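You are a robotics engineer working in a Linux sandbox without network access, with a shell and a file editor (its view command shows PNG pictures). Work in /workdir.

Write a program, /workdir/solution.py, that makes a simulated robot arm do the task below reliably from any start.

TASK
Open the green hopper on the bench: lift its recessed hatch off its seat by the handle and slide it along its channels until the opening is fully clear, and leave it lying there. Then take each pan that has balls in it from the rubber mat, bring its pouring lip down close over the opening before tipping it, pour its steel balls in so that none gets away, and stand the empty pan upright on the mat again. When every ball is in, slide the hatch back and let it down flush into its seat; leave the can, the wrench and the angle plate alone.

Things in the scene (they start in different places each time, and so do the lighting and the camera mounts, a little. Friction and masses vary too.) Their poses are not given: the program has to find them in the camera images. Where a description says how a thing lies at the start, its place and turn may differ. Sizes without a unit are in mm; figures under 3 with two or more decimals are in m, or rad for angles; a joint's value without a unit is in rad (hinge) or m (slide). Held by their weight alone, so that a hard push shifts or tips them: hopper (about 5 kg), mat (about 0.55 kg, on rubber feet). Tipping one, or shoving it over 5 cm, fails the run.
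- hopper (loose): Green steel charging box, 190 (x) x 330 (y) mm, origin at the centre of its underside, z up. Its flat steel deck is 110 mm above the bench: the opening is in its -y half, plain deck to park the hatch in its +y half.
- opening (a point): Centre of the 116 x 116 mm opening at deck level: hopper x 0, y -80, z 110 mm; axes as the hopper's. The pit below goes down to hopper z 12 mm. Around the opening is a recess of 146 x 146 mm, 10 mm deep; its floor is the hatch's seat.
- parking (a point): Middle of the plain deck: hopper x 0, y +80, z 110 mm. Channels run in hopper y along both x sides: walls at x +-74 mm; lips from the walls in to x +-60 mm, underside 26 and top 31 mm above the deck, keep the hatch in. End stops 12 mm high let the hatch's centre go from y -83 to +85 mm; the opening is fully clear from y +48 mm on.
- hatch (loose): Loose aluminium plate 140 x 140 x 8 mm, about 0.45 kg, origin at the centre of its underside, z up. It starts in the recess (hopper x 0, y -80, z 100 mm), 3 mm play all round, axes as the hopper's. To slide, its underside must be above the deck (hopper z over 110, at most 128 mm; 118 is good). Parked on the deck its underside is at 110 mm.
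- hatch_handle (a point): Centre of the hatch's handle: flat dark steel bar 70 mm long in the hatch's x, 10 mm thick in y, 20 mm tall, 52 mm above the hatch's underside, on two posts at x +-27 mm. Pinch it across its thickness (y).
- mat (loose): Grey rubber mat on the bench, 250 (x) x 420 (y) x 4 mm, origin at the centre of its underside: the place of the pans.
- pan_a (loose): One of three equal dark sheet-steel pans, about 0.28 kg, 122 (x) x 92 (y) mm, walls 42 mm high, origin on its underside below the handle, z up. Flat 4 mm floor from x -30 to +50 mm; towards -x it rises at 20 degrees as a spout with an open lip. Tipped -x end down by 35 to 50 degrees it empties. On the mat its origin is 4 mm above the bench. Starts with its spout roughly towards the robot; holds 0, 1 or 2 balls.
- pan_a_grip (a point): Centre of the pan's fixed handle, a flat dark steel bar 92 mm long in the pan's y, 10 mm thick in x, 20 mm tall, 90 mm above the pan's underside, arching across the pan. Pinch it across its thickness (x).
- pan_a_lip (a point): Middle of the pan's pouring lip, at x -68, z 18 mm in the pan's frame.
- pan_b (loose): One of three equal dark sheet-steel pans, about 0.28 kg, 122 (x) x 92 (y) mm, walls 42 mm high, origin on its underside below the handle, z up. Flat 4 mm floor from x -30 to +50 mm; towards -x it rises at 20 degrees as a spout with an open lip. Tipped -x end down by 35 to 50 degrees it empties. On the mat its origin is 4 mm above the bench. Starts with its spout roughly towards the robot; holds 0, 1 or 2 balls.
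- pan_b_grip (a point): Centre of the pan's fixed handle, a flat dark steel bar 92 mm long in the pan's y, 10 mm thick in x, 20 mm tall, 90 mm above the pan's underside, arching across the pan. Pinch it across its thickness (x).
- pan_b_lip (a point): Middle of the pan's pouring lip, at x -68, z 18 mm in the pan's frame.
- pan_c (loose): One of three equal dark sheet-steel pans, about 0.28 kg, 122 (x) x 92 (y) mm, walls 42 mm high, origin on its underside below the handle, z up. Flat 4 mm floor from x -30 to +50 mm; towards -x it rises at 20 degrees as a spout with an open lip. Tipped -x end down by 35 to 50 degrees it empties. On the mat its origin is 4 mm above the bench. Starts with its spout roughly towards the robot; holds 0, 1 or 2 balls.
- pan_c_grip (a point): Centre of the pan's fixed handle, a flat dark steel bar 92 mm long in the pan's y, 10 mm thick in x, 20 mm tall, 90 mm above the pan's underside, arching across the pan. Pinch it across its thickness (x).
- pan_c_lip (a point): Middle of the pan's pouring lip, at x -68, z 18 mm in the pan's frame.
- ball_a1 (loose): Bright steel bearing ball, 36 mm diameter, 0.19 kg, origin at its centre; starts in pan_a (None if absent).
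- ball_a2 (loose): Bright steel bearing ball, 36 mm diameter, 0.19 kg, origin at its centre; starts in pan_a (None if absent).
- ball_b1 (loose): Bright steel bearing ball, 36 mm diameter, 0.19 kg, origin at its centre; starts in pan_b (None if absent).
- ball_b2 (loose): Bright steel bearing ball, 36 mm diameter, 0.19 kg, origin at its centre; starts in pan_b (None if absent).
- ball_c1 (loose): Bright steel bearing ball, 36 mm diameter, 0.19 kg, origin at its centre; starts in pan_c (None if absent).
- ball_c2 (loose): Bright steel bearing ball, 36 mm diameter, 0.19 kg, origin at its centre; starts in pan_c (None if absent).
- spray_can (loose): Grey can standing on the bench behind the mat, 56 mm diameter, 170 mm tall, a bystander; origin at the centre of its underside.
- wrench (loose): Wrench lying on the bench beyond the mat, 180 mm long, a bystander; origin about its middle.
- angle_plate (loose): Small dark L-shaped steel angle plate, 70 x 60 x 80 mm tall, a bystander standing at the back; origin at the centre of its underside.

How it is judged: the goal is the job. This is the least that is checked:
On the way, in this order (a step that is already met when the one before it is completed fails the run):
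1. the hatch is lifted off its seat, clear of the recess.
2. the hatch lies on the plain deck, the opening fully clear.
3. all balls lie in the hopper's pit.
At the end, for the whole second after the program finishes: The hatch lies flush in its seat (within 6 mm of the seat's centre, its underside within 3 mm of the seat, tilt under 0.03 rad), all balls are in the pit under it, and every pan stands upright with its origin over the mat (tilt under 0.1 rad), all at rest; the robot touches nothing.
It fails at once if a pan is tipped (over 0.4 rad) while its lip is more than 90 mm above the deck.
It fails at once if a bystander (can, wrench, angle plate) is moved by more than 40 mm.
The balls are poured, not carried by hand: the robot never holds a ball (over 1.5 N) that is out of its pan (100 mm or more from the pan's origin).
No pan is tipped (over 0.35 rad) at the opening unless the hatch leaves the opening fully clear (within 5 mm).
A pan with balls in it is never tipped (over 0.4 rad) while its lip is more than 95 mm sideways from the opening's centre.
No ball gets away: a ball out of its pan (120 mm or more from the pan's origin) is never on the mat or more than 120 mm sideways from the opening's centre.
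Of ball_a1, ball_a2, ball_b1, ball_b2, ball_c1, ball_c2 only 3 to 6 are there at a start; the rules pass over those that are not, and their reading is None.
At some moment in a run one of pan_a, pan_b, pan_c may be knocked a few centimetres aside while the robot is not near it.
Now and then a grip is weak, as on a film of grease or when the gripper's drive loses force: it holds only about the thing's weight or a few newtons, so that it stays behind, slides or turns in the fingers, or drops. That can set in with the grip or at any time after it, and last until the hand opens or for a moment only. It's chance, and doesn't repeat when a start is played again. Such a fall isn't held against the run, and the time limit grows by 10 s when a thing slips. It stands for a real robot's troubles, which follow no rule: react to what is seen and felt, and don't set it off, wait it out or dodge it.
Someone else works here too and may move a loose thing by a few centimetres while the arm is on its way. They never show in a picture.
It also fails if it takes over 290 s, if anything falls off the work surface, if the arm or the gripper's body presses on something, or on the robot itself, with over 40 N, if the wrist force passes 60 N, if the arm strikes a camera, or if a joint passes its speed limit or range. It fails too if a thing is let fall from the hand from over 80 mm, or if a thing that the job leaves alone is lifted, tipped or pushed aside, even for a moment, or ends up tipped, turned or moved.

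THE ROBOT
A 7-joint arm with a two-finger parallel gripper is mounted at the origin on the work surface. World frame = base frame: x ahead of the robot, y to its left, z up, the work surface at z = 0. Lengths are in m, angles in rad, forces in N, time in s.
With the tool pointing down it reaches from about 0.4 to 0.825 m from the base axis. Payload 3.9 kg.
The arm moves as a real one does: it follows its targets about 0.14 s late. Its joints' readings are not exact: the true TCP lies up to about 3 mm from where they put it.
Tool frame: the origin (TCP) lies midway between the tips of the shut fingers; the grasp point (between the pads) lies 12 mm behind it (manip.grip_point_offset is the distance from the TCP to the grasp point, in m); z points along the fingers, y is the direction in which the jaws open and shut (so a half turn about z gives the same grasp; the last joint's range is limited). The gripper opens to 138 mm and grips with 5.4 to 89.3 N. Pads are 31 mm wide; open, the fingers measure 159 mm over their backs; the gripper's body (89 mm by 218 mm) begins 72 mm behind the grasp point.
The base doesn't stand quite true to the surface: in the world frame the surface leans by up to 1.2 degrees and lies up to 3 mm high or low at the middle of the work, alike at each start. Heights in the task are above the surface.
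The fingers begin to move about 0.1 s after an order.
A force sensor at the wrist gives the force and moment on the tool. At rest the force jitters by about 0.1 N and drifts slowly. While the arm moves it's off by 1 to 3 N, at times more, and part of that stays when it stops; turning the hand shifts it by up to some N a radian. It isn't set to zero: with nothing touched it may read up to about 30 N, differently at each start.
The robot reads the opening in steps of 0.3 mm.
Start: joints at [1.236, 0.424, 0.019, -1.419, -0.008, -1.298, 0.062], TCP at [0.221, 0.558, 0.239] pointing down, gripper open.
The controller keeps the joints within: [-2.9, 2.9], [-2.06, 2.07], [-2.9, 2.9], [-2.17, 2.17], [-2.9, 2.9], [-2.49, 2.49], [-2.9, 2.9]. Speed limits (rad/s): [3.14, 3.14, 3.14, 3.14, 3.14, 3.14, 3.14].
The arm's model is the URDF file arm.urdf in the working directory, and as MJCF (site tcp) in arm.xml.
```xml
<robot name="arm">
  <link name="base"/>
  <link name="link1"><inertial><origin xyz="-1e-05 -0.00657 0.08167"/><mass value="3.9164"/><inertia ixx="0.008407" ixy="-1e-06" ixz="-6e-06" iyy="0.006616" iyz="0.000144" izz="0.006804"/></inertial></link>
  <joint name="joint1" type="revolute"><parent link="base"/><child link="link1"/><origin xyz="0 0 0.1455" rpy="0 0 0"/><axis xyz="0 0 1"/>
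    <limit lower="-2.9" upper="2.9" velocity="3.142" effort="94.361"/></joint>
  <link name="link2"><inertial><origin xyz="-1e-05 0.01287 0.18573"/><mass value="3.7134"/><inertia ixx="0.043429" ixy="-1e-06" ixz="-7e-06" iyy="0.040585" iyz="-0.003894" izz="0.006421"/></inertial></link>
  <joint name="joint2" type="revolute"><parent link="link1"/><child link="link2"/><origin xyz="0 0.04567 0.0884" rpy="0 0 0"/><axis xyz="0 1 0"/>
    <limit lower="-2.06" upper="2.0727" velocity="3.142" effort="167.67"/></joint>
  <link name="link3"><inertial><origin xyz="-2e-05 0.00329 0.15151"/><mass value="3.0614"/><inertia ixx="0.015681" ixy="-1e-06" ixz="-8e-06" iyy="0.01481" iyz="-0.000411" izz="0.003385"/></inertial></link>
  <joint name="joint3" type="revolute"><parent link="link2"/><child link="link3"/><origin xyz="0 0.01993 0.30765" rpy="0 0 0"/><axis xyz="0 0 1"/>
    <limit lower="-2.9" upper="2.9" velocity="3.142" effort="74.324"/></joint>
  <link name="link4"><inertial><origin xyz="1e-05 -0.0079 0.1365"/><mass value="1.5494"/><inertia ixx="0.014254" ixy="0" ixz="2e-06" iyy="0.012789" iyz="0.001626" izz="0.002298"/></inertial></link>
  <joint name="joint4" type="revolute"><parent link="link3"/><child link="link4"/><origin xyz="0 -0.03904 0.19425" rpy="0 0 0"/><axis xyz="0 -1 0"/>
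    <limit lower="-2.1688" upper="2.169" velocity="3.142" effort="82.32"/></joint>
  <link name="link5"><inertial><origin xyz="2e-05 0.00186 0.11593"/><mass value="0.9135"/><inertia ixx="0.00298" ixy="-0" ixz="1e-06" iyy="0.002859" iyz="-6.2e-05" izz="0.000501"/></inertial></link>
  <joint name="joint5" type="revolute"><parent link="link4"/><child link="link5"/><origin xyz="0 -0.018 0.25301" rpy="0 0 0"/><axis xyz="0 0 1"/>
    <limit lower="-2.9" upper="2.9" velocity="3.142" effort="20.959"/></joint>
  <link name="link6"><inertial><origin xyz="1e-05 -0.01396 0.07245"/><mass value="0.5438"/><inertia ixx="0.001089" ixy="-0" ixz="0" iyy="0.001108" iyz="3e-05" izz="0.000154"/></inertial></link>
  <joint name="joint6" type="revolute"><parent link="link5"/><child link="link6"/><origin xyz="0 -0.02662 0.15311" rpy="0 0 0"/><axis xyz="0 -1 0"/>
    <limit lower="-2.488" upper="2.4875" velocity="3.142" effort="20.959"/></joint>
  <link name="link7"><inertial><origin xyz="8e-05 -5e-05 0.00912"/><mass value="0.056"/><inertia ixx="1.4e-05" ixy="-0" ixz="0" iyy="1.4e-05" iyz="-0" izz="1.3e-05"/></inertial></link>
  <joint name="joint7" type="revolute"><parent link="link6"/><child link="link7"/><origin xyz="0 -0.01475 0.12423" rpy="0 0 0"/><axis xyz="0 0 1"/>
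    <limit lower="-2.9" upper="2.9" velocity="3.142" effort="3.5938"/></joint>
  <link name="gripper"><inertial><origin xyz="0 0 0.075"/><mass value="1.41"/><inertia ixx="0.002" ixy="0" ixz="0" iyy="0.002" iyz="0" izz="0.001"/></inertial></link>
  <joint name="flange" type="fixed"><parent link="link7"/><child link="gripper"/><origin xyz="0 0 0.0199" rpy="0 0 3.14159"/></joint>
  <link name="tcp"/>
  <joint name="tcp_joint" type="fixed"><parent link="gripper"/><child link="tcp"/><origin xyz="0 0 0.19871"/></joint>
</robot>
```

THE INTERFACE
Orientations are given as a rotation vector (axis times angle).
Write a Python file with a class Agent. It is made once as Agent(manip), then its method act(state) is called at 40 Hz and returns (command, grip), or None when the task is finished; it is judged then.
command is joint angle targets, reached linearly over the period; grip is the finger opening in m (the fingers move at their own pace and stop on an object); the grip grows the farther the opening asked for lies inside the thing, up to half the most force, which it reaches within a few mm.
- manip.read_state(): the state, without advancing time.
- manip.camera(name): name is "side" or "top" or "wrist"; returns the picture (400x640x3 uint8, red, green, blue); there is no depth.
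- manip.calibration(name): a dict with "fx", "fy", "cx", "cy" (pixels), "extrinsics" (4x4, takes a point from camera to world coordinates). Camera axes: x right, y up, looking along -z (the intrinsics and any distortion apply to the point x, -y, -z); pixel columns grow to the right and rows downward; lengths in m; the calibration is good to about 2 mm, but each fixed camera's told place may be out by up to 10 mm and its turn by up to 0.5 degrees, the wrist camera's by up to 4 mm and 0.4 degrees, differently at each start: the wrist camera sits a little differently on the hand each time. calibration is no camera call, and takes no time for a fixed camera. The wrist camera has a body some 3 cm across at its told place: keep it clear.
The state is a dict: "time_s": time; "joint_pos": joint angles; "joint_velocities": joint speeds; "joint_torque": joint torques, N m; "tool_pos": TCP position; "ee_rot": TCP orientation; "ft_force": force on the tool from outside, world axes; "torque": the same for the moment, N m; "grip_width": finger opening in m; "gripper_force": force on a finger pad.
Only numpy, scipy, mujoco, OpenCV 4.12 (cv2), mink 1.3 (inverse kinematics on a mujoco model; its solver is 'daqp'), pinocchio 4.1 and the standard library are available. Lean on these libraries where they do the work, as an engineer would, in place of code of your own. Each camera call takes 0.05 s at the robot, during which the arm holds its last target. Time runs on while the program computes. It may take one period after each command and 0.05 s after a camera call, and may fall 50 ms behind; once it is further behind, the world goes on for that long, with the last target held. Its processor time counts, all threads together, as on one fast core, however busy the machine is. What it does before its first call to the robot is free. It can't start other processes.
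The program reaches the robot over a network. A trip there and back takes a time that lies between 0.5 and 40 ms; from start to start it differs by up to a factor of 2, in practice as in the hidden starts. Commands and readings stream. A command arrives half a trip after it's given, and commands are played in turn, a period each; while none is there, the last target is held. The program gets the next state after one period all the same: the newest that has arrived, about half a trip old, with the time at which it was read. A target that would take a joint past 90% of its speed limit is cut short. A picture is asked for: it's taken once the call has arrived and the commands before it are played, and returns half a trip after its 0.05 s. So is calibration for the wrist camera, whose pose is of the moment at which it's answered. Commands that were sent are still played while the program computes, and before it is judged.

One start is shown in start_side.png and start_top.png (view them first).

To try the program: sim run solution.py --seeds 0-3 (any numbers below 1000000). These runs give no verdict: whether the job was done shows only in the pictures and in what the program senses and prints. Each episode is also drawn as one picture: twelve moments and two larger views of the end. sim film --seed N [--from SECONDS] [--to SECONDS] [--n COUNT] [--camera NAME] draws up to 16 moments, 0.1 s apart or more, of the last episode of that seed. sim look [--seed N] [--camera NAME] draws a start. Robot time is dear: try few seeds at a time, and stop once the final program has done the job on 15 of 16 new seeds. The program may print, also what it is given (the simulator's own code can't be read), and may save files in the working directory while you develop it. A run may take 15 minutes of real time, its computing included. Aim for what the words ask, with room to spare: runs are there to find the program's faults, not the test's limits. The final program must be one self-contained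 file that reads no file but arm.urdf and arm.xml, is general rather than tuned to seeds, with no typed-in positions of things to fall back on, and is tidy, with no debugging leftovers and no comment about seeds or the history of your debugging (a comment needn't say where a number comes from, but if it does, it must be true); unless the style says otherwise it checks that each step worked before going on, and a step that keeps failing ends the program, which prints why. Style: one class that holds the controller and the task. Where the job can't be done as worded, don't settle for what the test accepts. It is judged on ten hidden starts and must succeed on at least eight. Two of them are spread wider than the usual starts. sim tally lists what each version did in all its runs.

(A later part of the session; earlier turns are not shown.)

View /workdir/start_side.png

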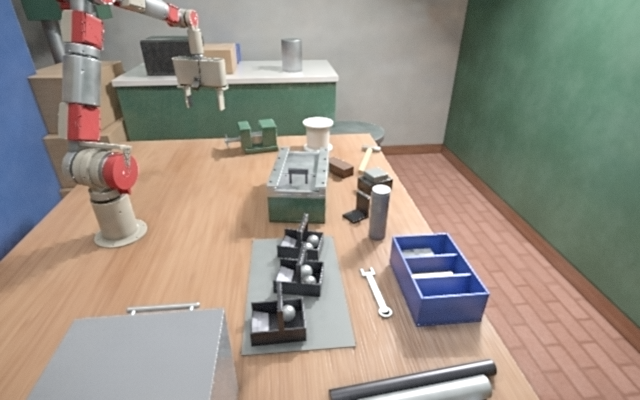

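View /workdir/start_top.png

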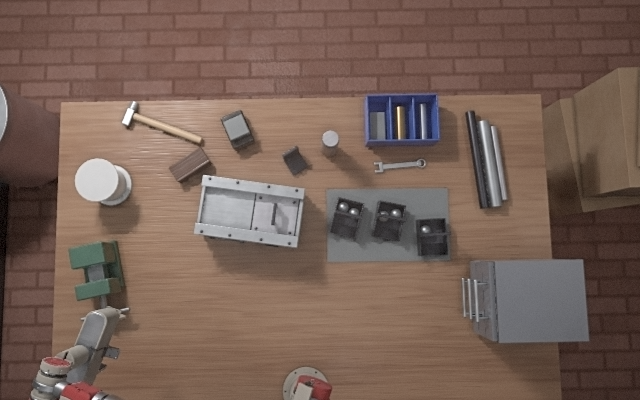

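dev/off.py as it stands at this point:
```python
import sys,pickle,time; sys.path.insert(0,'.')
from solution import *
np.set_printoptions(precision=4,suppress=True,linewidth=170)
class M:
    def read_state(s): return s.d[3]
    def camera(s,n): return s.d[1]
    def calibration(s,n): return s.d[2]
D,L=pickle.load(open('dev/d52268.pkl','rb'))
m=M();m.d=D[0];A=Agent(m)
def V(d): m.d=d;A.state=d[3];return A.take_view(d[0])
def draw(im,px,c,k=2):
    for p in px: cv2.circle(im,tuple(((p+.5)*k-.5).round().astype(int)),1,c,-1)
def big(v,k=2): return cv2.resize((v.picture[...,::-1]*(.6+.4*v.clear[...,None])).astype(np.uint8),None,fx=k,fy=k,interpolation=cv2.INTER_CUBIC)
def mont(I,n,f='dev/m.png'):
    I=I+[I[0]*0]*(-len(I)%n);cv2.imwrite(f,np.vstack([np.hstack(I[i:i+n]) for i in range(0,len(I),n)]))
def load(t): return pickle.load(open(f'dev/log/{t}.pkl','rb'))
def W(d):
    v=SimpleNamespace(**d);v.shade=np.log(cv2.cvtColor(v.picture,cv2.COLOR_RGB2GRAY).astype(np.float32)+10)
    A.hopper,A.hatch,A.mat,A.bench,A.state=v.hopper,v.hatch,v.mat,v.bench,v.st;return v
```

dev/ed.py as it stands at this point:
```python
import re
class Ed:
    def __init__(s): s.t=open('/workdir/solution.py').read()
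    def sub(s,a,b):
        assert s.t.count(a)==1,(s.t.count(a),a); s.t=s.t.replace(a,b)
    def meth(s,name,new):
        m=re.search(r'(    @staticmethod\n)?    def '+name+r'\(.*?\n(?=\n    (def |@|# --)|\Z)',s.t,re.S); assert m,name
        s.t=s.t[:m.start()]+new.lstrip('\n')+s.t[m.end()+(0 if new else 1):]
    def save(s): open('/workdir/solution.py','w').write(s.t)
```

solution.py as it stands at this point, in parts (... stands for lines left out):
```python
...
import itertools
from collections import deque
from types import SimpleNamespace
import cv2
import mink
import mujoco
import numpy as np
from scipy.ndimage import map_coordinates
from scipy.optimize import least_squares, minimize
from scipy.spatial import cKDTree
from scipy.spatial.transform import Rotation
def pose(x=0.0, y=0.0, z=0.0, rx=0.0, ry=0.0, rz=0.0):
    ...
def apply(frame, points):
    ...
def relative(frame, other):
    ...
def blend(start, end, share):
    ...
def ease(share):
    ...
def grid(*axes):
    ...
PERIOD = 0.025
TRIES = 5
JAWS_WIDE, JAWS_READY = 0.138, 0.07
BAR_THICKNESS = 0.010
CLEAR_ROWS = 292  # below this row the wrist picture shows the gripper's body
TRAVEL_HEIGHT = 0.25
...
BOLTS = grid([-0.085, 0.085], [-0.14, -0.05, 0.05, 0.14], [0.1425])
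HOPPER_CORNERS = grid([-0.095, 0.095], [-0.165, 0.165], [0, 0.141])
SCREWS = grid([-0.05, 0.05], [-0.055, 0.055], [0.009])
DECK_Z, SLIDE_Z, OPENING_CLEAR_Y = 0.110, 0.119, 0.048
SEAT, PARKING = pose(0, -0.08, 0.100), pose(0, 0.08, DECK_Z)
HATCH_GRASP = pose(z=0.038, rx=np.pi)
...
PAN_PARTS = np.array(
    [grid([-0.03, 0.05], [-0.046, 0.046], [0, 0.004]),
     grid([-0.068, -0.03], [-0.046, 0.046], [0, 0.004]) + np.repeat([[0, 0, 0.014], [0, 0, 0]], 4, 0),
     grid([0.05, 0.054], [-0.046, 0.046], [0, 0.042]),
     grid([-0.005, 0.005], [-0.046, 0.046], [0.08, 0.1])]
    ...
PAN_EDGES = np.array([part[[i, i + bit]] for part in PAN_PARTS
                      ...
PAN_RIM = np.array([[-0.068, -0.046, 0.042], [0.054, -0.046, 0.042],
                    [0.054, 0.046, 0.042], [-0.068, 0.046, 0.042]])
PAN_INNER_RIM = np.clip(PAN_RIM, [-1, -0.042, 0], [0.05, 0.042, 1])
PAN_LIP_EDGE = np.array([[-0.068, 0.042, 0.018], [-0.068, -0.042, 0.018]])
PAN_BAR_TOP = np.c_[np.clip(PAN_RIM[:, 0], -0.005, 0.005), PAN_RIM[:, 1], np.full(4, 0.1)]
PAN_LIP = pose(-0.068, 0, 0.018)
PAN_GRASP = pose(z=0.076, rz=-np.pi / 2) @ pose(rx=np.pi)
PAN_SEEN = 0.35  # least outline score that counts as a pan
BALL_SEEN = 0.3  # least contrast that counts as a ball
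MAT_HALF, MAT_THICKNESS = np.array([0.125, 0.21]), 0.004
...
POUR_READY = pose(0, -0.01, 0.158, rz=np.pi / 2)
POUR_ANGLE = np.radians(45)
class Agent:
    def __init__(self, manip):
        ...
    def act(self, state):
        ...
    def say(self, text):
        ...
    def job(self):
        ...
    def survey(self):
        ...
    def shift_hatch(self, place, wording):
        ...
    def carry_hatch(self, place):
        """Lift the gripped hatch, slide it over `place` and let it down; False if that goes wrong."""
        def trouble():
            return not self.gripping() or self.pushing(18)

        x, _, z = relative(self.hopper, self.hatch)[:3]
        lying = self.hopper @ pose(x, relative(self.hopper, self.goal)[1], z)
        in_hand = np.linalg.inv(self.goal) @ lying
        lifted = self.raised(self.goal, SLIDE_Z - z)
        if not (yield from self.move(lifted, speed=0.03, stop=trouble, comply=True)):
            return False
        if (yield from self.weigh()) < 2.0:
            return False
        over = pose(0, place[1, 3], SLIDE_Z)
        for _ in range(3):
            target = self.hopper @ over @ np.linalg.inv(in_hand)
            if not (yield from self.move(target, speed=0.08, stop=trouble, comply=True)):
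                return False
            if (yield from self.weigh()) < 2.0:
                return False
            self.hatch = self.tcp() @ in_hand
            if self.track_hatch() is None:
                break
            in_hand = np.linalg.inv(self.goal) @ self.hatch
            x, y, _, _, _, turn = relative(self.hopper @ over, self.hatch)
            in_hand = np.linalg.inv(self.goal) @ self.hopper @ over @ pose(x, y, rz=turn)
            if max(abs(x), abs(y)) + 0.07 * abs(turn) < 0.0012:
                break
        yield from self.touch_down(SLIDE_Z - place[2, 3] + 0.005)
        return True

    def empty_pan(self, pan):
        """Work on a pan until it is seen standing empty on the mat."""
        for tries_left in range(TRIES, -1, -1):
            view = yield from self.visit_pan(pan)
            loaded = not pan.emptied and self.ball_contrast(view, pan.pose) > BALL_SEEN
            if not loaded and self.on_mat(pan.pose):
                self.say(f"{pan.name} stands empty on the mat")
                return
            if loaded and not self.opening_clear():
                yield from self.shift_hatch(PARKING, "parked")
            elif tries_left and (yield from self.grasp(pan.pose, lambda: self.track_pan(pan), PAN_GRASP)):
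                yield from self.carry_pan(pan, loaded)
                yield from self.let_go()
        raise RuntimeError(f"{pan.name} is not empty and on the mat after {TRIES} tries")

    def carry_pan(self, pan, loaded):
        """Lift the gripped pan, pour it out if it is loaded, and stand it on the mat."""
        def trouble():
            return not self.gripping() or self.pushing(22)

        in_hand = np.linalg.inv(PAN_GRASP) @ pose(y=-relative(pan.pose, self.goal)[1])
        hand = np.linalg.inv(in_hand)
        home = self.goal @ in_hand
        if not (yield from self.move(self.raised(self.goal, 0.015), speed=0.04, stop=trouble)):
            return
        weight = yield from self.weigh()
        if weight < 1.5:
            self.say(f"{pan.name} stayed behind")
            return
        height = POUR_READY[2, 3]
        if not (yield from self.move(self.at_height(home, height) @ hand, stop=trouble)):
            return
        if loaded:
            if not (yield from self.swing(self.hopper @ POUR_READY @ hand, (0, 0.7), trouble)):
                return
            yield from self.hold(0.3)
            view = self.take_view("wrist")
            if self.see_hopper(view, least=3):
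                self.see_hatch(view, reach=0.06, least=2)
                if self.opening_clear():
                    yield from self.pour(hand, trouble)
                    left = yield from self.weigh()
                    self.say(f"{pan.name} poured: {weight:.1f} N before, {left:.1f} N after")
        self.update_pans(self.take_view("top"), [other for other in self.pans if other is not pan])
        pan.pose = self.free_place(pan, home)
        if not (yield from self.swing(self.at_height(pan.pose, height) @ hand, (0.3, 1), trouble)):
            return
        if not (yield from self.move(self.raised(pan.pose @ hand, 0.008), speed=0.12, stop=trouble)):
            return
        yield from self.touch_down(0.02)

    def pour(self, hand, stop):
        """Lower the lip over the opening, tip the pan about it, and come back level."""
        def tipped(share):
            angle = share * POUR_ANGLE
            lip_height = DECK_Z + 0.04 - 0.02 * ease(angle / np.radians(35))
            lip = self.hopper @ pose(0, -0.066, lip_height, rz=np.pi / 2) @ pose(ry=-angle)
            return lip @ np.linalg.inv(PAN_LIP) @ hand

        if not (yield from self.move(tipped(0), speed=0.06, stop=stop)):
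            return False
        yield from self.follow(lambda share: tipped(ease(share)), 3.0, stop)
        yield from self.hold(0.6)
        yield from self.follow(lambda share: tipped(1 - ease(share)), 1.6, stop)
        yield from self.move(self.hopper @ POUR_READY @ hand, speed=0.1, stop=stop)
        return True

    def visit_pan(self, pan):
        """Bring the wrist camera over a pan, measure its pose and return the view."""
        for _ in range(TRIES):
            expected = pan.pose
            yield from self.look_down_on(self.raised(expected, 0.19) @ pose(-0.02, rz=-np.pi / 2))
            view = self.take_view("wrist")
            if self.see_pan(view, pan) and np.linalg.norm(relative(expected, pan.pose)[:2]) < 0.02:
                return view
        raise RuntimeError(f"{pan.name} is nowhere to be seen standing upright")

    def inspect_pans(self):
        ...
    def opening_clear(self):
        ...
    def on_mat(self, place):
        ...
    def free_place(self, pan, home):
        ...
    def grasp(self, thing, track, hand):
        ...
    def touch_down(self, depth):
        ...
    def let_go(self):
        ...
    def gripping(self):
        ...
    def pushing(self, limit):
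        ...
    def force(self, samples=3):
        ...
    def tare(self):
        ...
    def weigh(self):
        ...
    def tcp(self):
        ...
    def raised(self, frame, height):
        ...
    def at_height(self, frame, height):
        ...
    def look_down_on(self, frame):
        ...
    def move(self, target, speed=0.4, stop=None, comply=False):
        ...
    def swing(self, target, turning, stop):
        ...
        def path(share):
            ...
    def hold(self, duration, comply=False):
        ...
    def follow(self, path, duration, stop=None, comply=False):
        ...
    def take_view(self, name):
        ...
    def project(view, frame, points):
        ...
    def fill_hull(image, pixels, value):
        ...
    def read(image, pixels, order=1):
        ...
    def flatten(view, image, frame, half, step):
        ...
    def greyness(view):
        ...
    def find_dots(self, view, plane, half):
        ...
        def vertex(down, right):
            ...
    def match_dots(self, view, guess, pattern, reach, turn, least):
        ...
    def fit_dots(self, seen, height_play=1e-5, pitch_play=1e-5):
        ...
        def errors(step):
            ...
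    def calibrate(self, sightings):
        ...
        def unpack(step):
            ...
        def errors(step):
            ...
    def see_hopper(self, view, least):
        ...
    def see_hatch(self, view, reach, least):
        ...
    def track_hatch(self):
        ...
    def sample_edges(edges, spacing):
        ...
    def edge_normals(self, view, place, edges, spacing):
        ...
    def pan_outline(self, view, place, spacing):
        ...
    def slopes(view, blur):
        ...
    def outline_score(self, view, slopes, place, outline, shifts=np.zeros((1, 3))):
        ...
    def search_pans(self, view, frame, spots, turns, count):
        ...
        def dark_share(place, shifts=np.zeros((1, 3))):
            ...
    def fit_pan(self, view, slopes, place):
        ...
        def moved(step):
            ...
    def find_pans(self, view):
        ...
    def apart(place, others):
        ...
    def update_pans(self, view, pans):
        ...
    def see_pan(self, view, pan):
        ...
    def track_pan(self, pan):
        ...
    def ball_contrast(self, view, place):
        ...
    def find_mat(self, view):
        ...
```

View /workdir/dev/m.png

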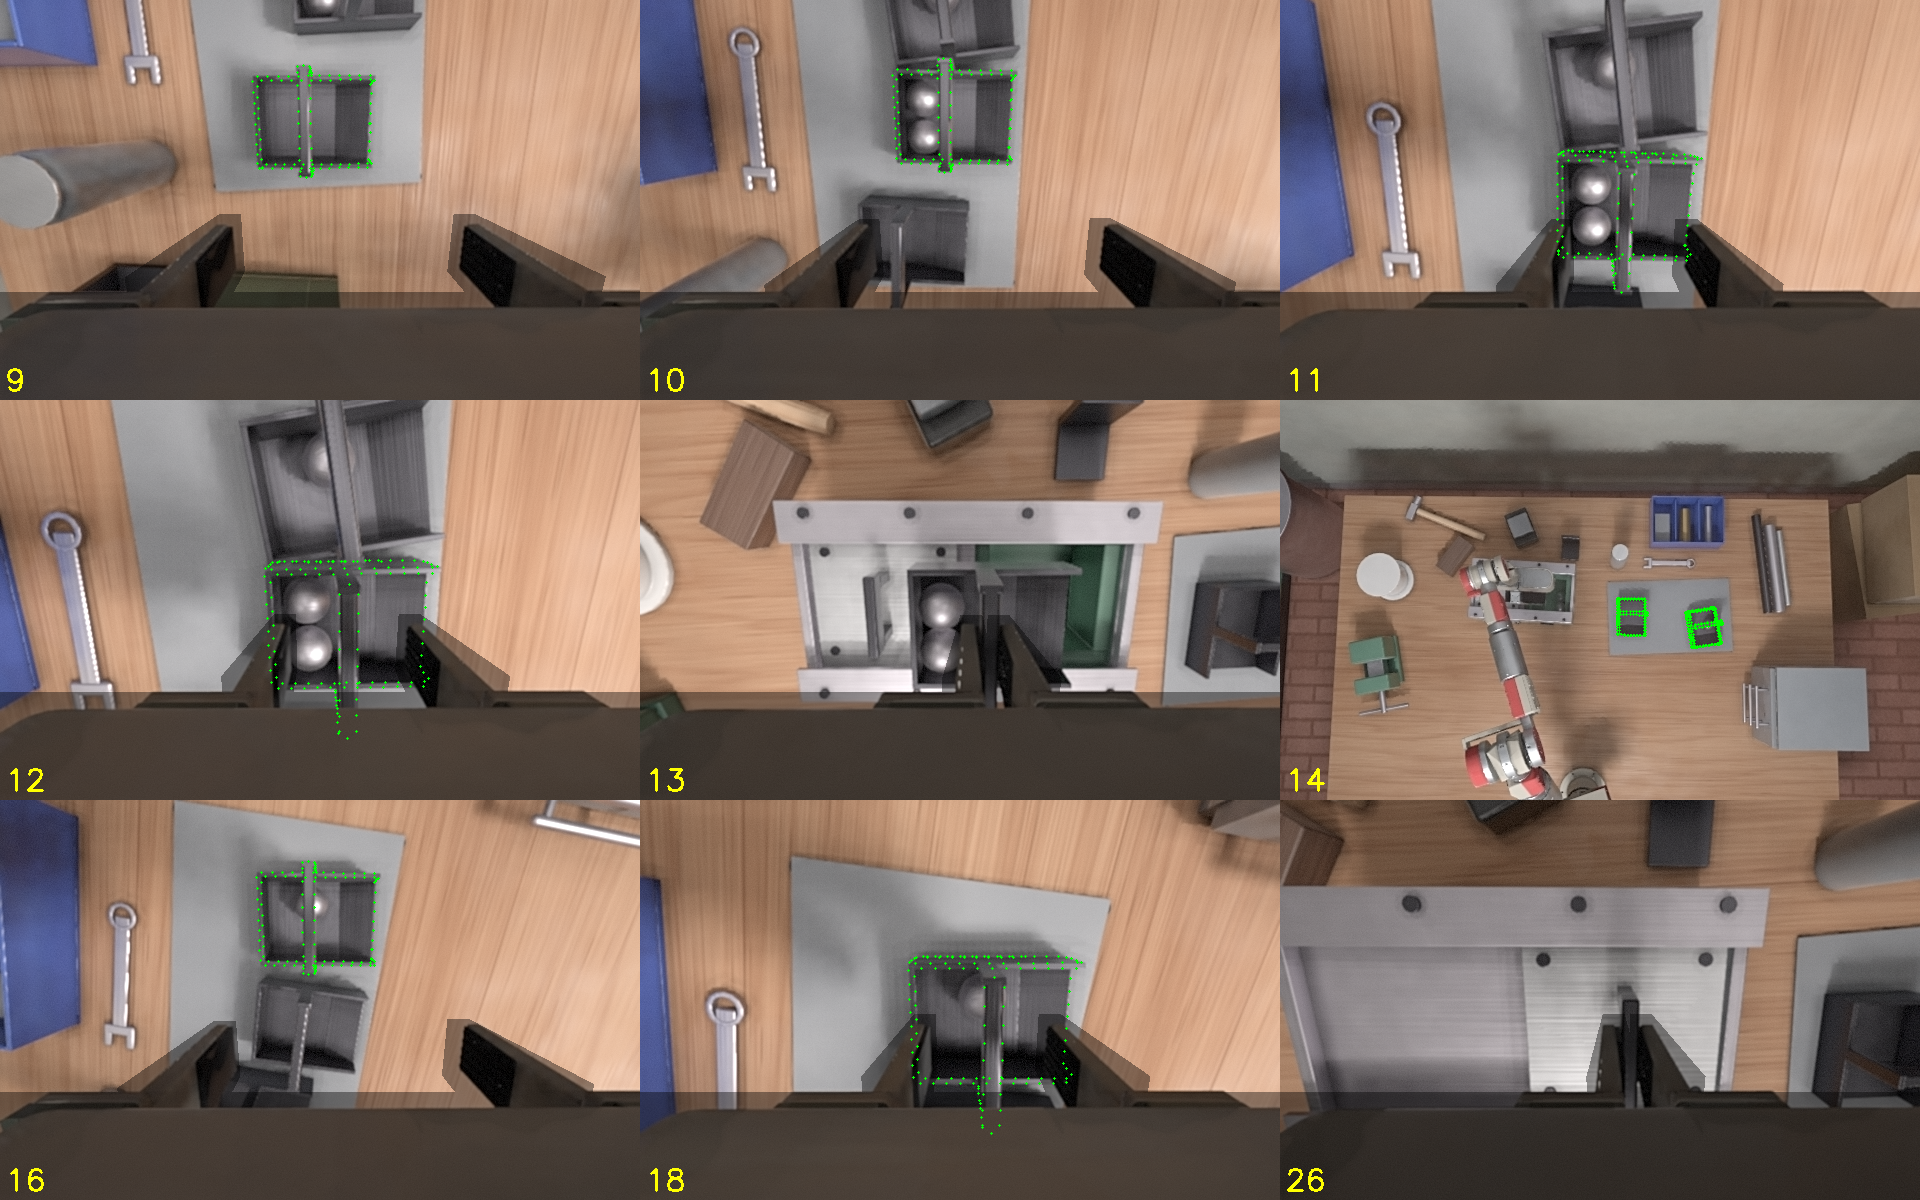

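```bash
cd /workdir; cat > dev/jt.py <<'E'
from off import *
np.set_printoptions(precision=0)
T,Vs=load(sys.argv[1]);A.arm.update(T[0][0]['joint_pos']);Q=[]
for st,g,*_ in T: Q.append(next(A.follow(lambda s:g,.025))[0])
Q=np.array(Q);q=np.array([t[0]['joint_pos'] for t in T]);t=np.array([t[0]['time_s'] for t in T])
e=q-np.roll(Q,7,0);v=np.gradient(np.roll(Q,7,0),axis=0)*40
a,b=map(float,sys.argv[2:4]);k=(t>a)&(t<b);im=np.full((1400,1800,3),255,np.uint8);x=(t[k]-a)/(b-a)*1800
for j in range(7):
    cv2.line(im,(0,100+200*j),(1800,100+200*j),(180,)*3)
    cv2.polylines(im,[np.c_[x,100+200*j-e[k,j]*3000].astype(np.int32)],False,(0,0,255))
    cv2.polylines(im,[np.c_[x,100+200*j-v[k,j]*100].astype(np.int32)],False,(255,0,0))
cv2.imwrite('dev/m.png',im);print(abs(e[k]).max(0)*1000, Q.min(0)*100,Q.max(0)*100)
E
python3 dev/jt.py 7355 30 55
```

View /workdir/dev/m.png

View /workdir/pics/part_0_6.png

```text
[10. 13. 14. 13. 23. 12. 12.] [ -58.   31.   -0. -166.   -1. -157.  -36.] [125.  70.   0. -92.  81. -94. 211.]
```

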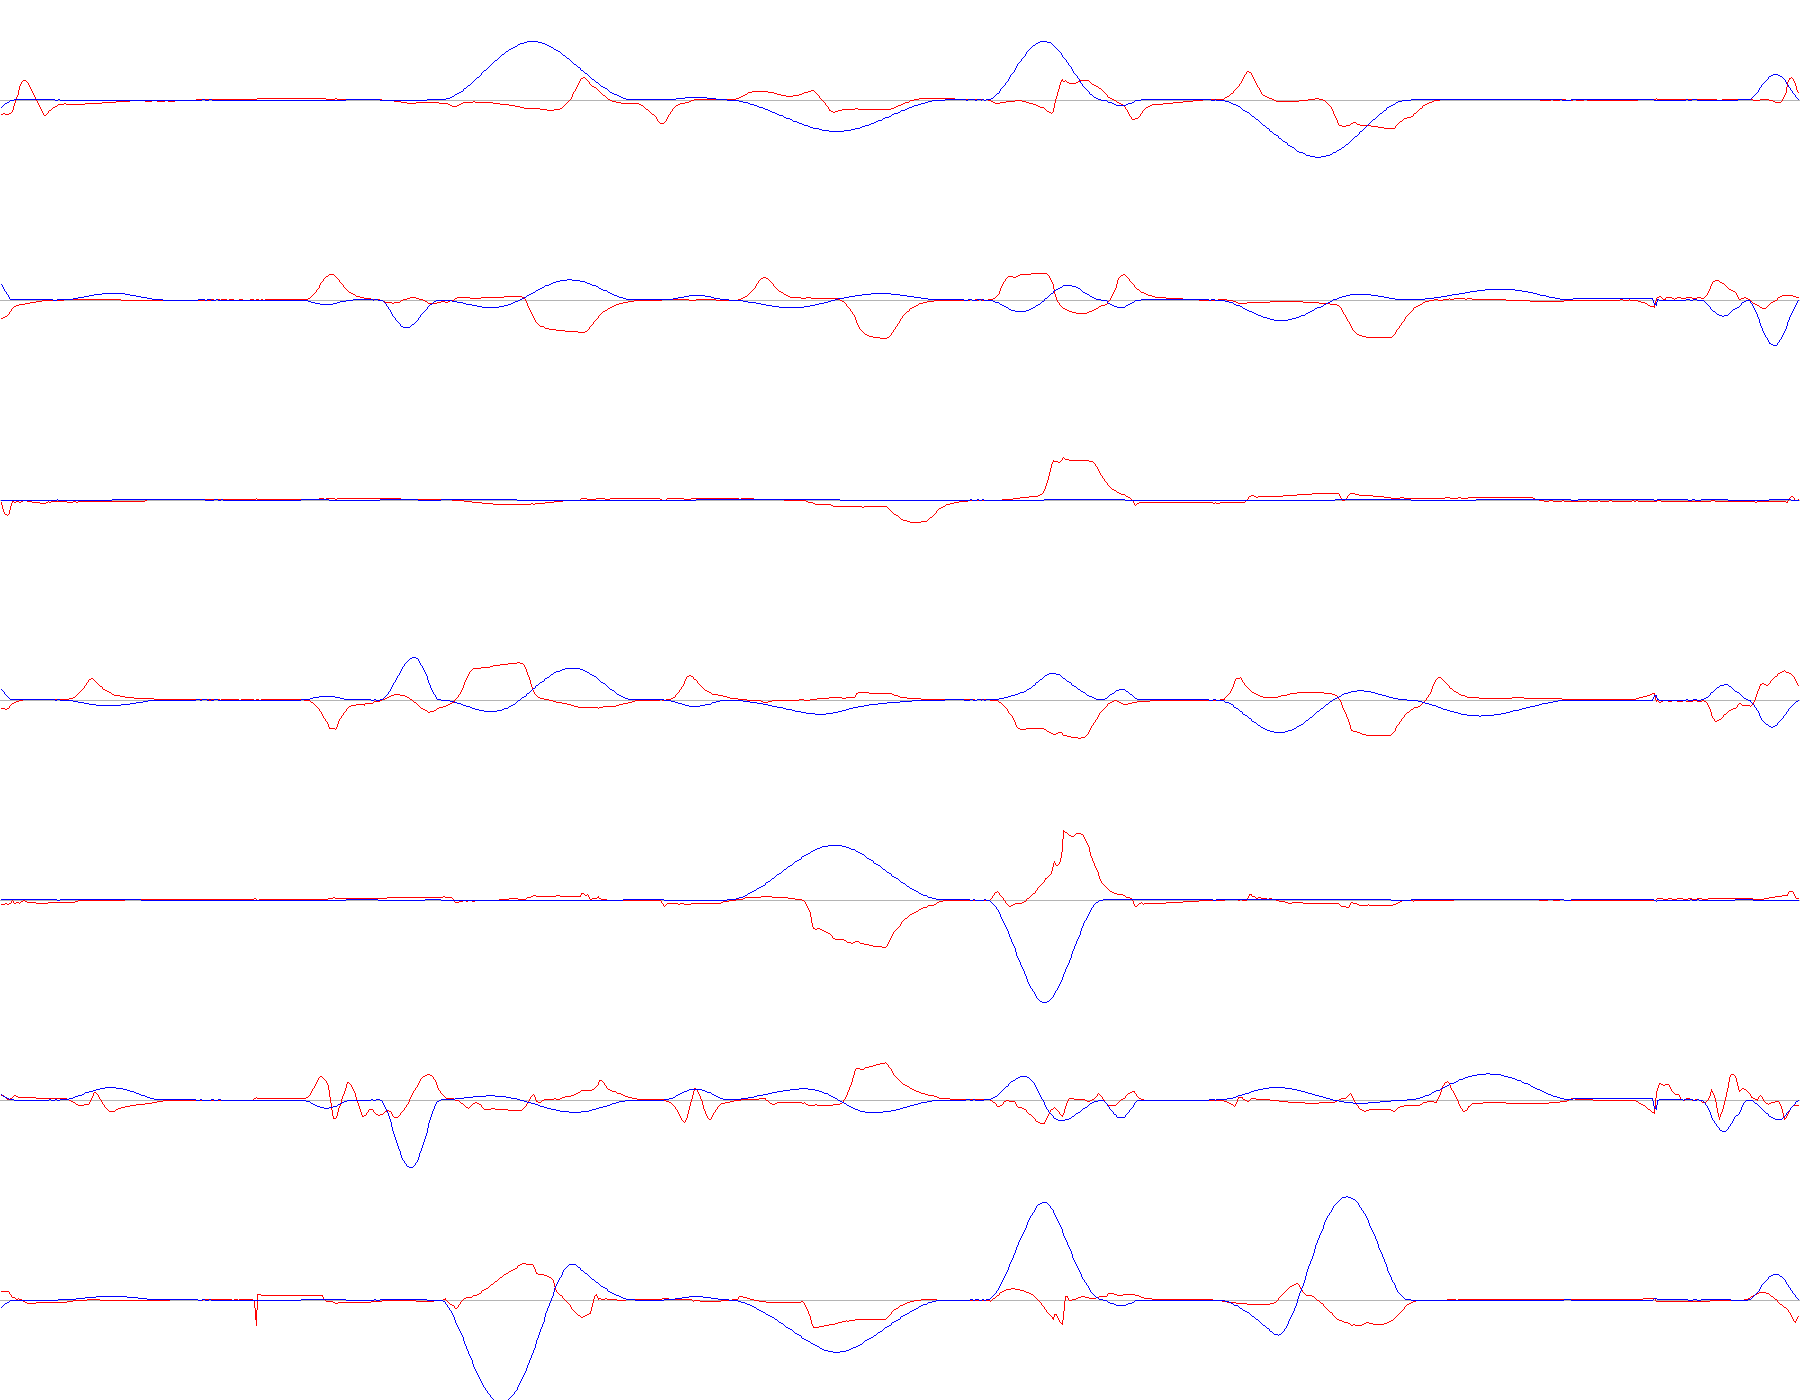

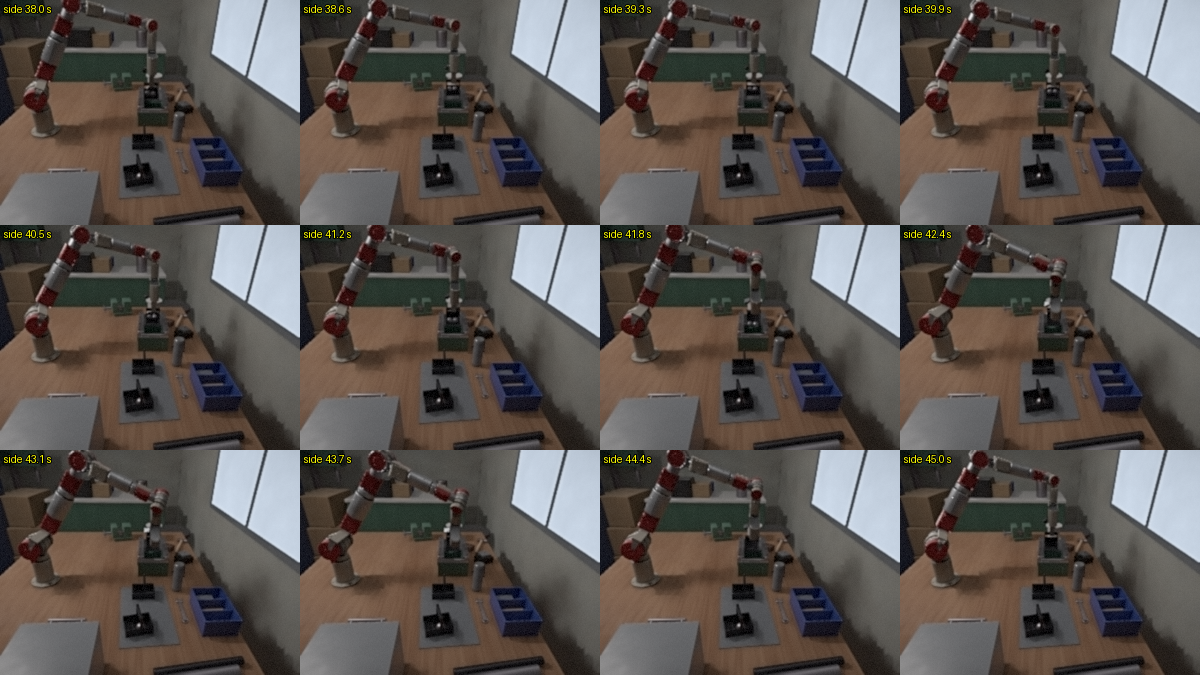

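```bash
cd /workdir; cat > dev/e2.py <<'E'
from ed import Ed
e=Ed()
e.sub('''        yield from self.follow(lambda share: tipped(1 - ease(share)), 1.6, stop)
        yield from self.move(self.hopper @ POUR_READY @ hand, speed=0.1, stop=stop)
''','''        yield from self.follow(lambda share: blend(tipped(1), self.hopper @ POUR_READY @ hand, ease(share)), 2.0, stop)
''')
e.sub('0.158','0.162')
e.sub('0.015), speed=0.04','0.015), speed=0.025')
e.sub('lifted, speed=0.03','lifted, speed=0.02')
e.sub('''            loaded = not pan.emptied and self.ball_contrast(view, pan.pose) > BALL_SEEN
''','''            first = self.ball_contrast(view, pan.pose)
            yield from self.look_down_on(self.raised(pan.pose, 0.19) @ pose(0.04, rz=-np.pi / 2))
            view = self.take_view("wrist")
            self.see_pan(view, pan)
            loaded = max(first, self.ball_contrast(view, pan.pose)) > BALL_SEEN
''')
e.sub('pose(-0.02, rz=-np.pi / 2)','pose(-0.07, rz=-np.pi / 2)')
e.save()
E
python3 dev/e2.py; cat solution.py dev/tail.py > logged.py; time sim run logged.py --seeds 12-17
```

```text
seed 12: ran (209.79 s, 8.25 s of it while the program computed)
  peaks (forces smoothed over 0.04 s; joint_speed as a share of its limit): {'wrist_N': 10.97, 'joint_speed': 0.61}; upsets: ['pan_a knocked at 16.2 s']
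  printed:
    LOG fbb8
      26.2 s  the hatch is parked
      31.5 s  the handle has moved
      49.0 s  pan 1 poured: 7.3 N before, 3.4 N after
      49.0 s  pan 3 has moved by 13 mm
      59.3 s  pan 1 stands empty on the mat
      64.4 s  the handle has moved
      81.6 s  pan 2 poured: 7.4 N before, 3.5 N after
      93.6 s  the handle has moved
     110.8 s  pan 2 poured: 3.6 N before, 3.5 N after
     122.8 s  the handle has moved
     140.0 s  pan 2 poured: 3.7 N before, 3.6 N after
     168.0 s  pan 2 poured: 3.8 N before, 3.4 N after
     179.9 s  the handle has moved
     197.2 s  pan 2 poured: 3.8 N before, 3.9 N after
     207.8 s  giving up: pan 2 is not empty and on the mat after 5 tries
seed 13: ran (143.4 s, 5.7 s of it while the program computed)
  peaks (forces smoothed over 0.04 s; joint_speed as a share of its limit): {'wrist_N': 10.73, 'joint_speed': 0.56}; upsets: ['pan_a knocked at 51.6 s']
  printed:
    LOG 5853
      25.9 s  the hatch is parked
      46.9 s  pan 1 poured: 6.5 N before, 2.8 N after
      57.3 s  pan 1 stands empty on the mat
      77.9 s  pan 2 poured: 7.2 N before, 3.4 N after
      88.1 s  pan 2 stands empty on the mat
     109.6 s  pan 3 poured: 6.2 N before, 2.7 N after
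     120.4 s  pan 3 stands empty on the mat
     141.8 s  the hatch is flush in its seat
     141.8 s  done
seed 14: ran (147.89 s, 5.32 s of it while the program computed)
  peaks (forces smoothed over 0.04 s; joint_speed as a share of its limit): {'wrist_N': 9.55, 'joint_speed': 0.59}; upsets: ['pan_c knocked at 57.7 s']
  printed:
    LOG febe
      26.6 s  the hatch is parked
      48.6 s  pan 1 poured: 6.2 N before, 2.3 N after
      60.6 s  pan 1 stands empty on the mat
      81.7 s  pan 2 poured: 4.3 N before, 3.1 N after
      81.7 s  pan 1 has moved by 11 mm
      92.7 s  pan 2 stands empty on the mat
     113.4 s  pan 3 poured: 4.9 N before, 3.1 N after
     124.4 s  pan 3 stands empty on the mat
     128.4 s  pan 1 has moved by 12 mm
     146.2 s  the hatch is flush in its seat
     146.2 s  done
seed 15: ran (142.22 s, 5.32 s of it while the program computed)
  peaks (forces smoothed over 0.04 s; joint_speed as a share of its limit): {'wrist_N': 11.21, 'joint_speed': 0.59}; upsets: ['pan_c knocked at 36.4 s']
  printed:
    LOG 48a3
      25.1 s  the hatch is parked
      45.9 s  pan 1 poured: 4.8 N before, 2.8 N after
      45.9 s  pan 2 has moved by 10 mm
      45.9 s  pan 3 has moved by 24 mm
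      56.2 s  pan 1 stands empty on the mat
      77.4 s  pan 2 poured: 6.7 N before, 2.4 N after
      77.4 s  pan 3 has moved by 14 mm
      87.9 s  pan 2 stands empty on the mat
     108.8 s  pan 3 poured: 7.4 N before, 3.6 N after
     120.0 s  pan 3 stands empty on the mat
     140.6 s  the hatch is flush in its seat
     140.6 s  done
seed 16: ran (116.33 s, 4.5 s of it while the program computed)
  peaks (forces smoothed over 0.04 s; joint_speed as a share of its limit): {'wrist_N': 10.47, 'joint_speed': 0.61}
  printed:
    LOG 1fd7
      26.8 s  the hatch is parked
      48.2 s  pan 1 poured: 6.9 N before, 3.1 N after
      58.7 s  pan 1 stands empty on the mat
      79.5 s  pan 2 poured: 6.4 N before, 2.6 N after
      90.2 s  pan 2 stands empty on the mat
      93.8 s  pan 3 stands empty on the mat
     114.8 s  the hatch is flush in its seat
     114.8 s  done
seed 17: ran (182.18 s, 5.12 s of it while the program computed)
  peaks (forces smoothed over 0.04 s; joint_speed as a share of its limit): {'wrist_N': 10.22, 'joint_speed': 0.58}; upsets: ['pan_b knocked at 56.4 s']
  printed:
    LOG a0f8
      25.9 s  the hatch is parked
      47.7 s  pan 1 poured: 6.6 N before, 2.8 N after
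      59.4 s  pan 1 stands empty on the mat
      79.7 s  pan 2 poured: 5.3 N before, 3.0 N after
      90.0 s  pan 2 stands empty on the mat
     111.0 s  pan 3 poured: 6.4 N before, 2.6 N after
     121.8 s  pan 3 stands empty on the mat
     180.6 s  the hatch is flush in its seat
     180.6 s  done
seed 12 drawn, picture: /workdir/pics/film_10_12.png
seed 13 drawn, picture: /workdir/pics/film_10_13.png
seed 14 drawn, picture: /workdir/pics/film_10_14.png
seed 15 drawn, picture: /workdir/pics/film_10_15.png
seed 16 drawn, picture: /workdir/pics/film_10_16.png
seed 17 drawn, picture: /workdir/pics/film_10_17.png
6 run

real	8m48.227s
user	0m0.046s
sys	0m0.005s
```

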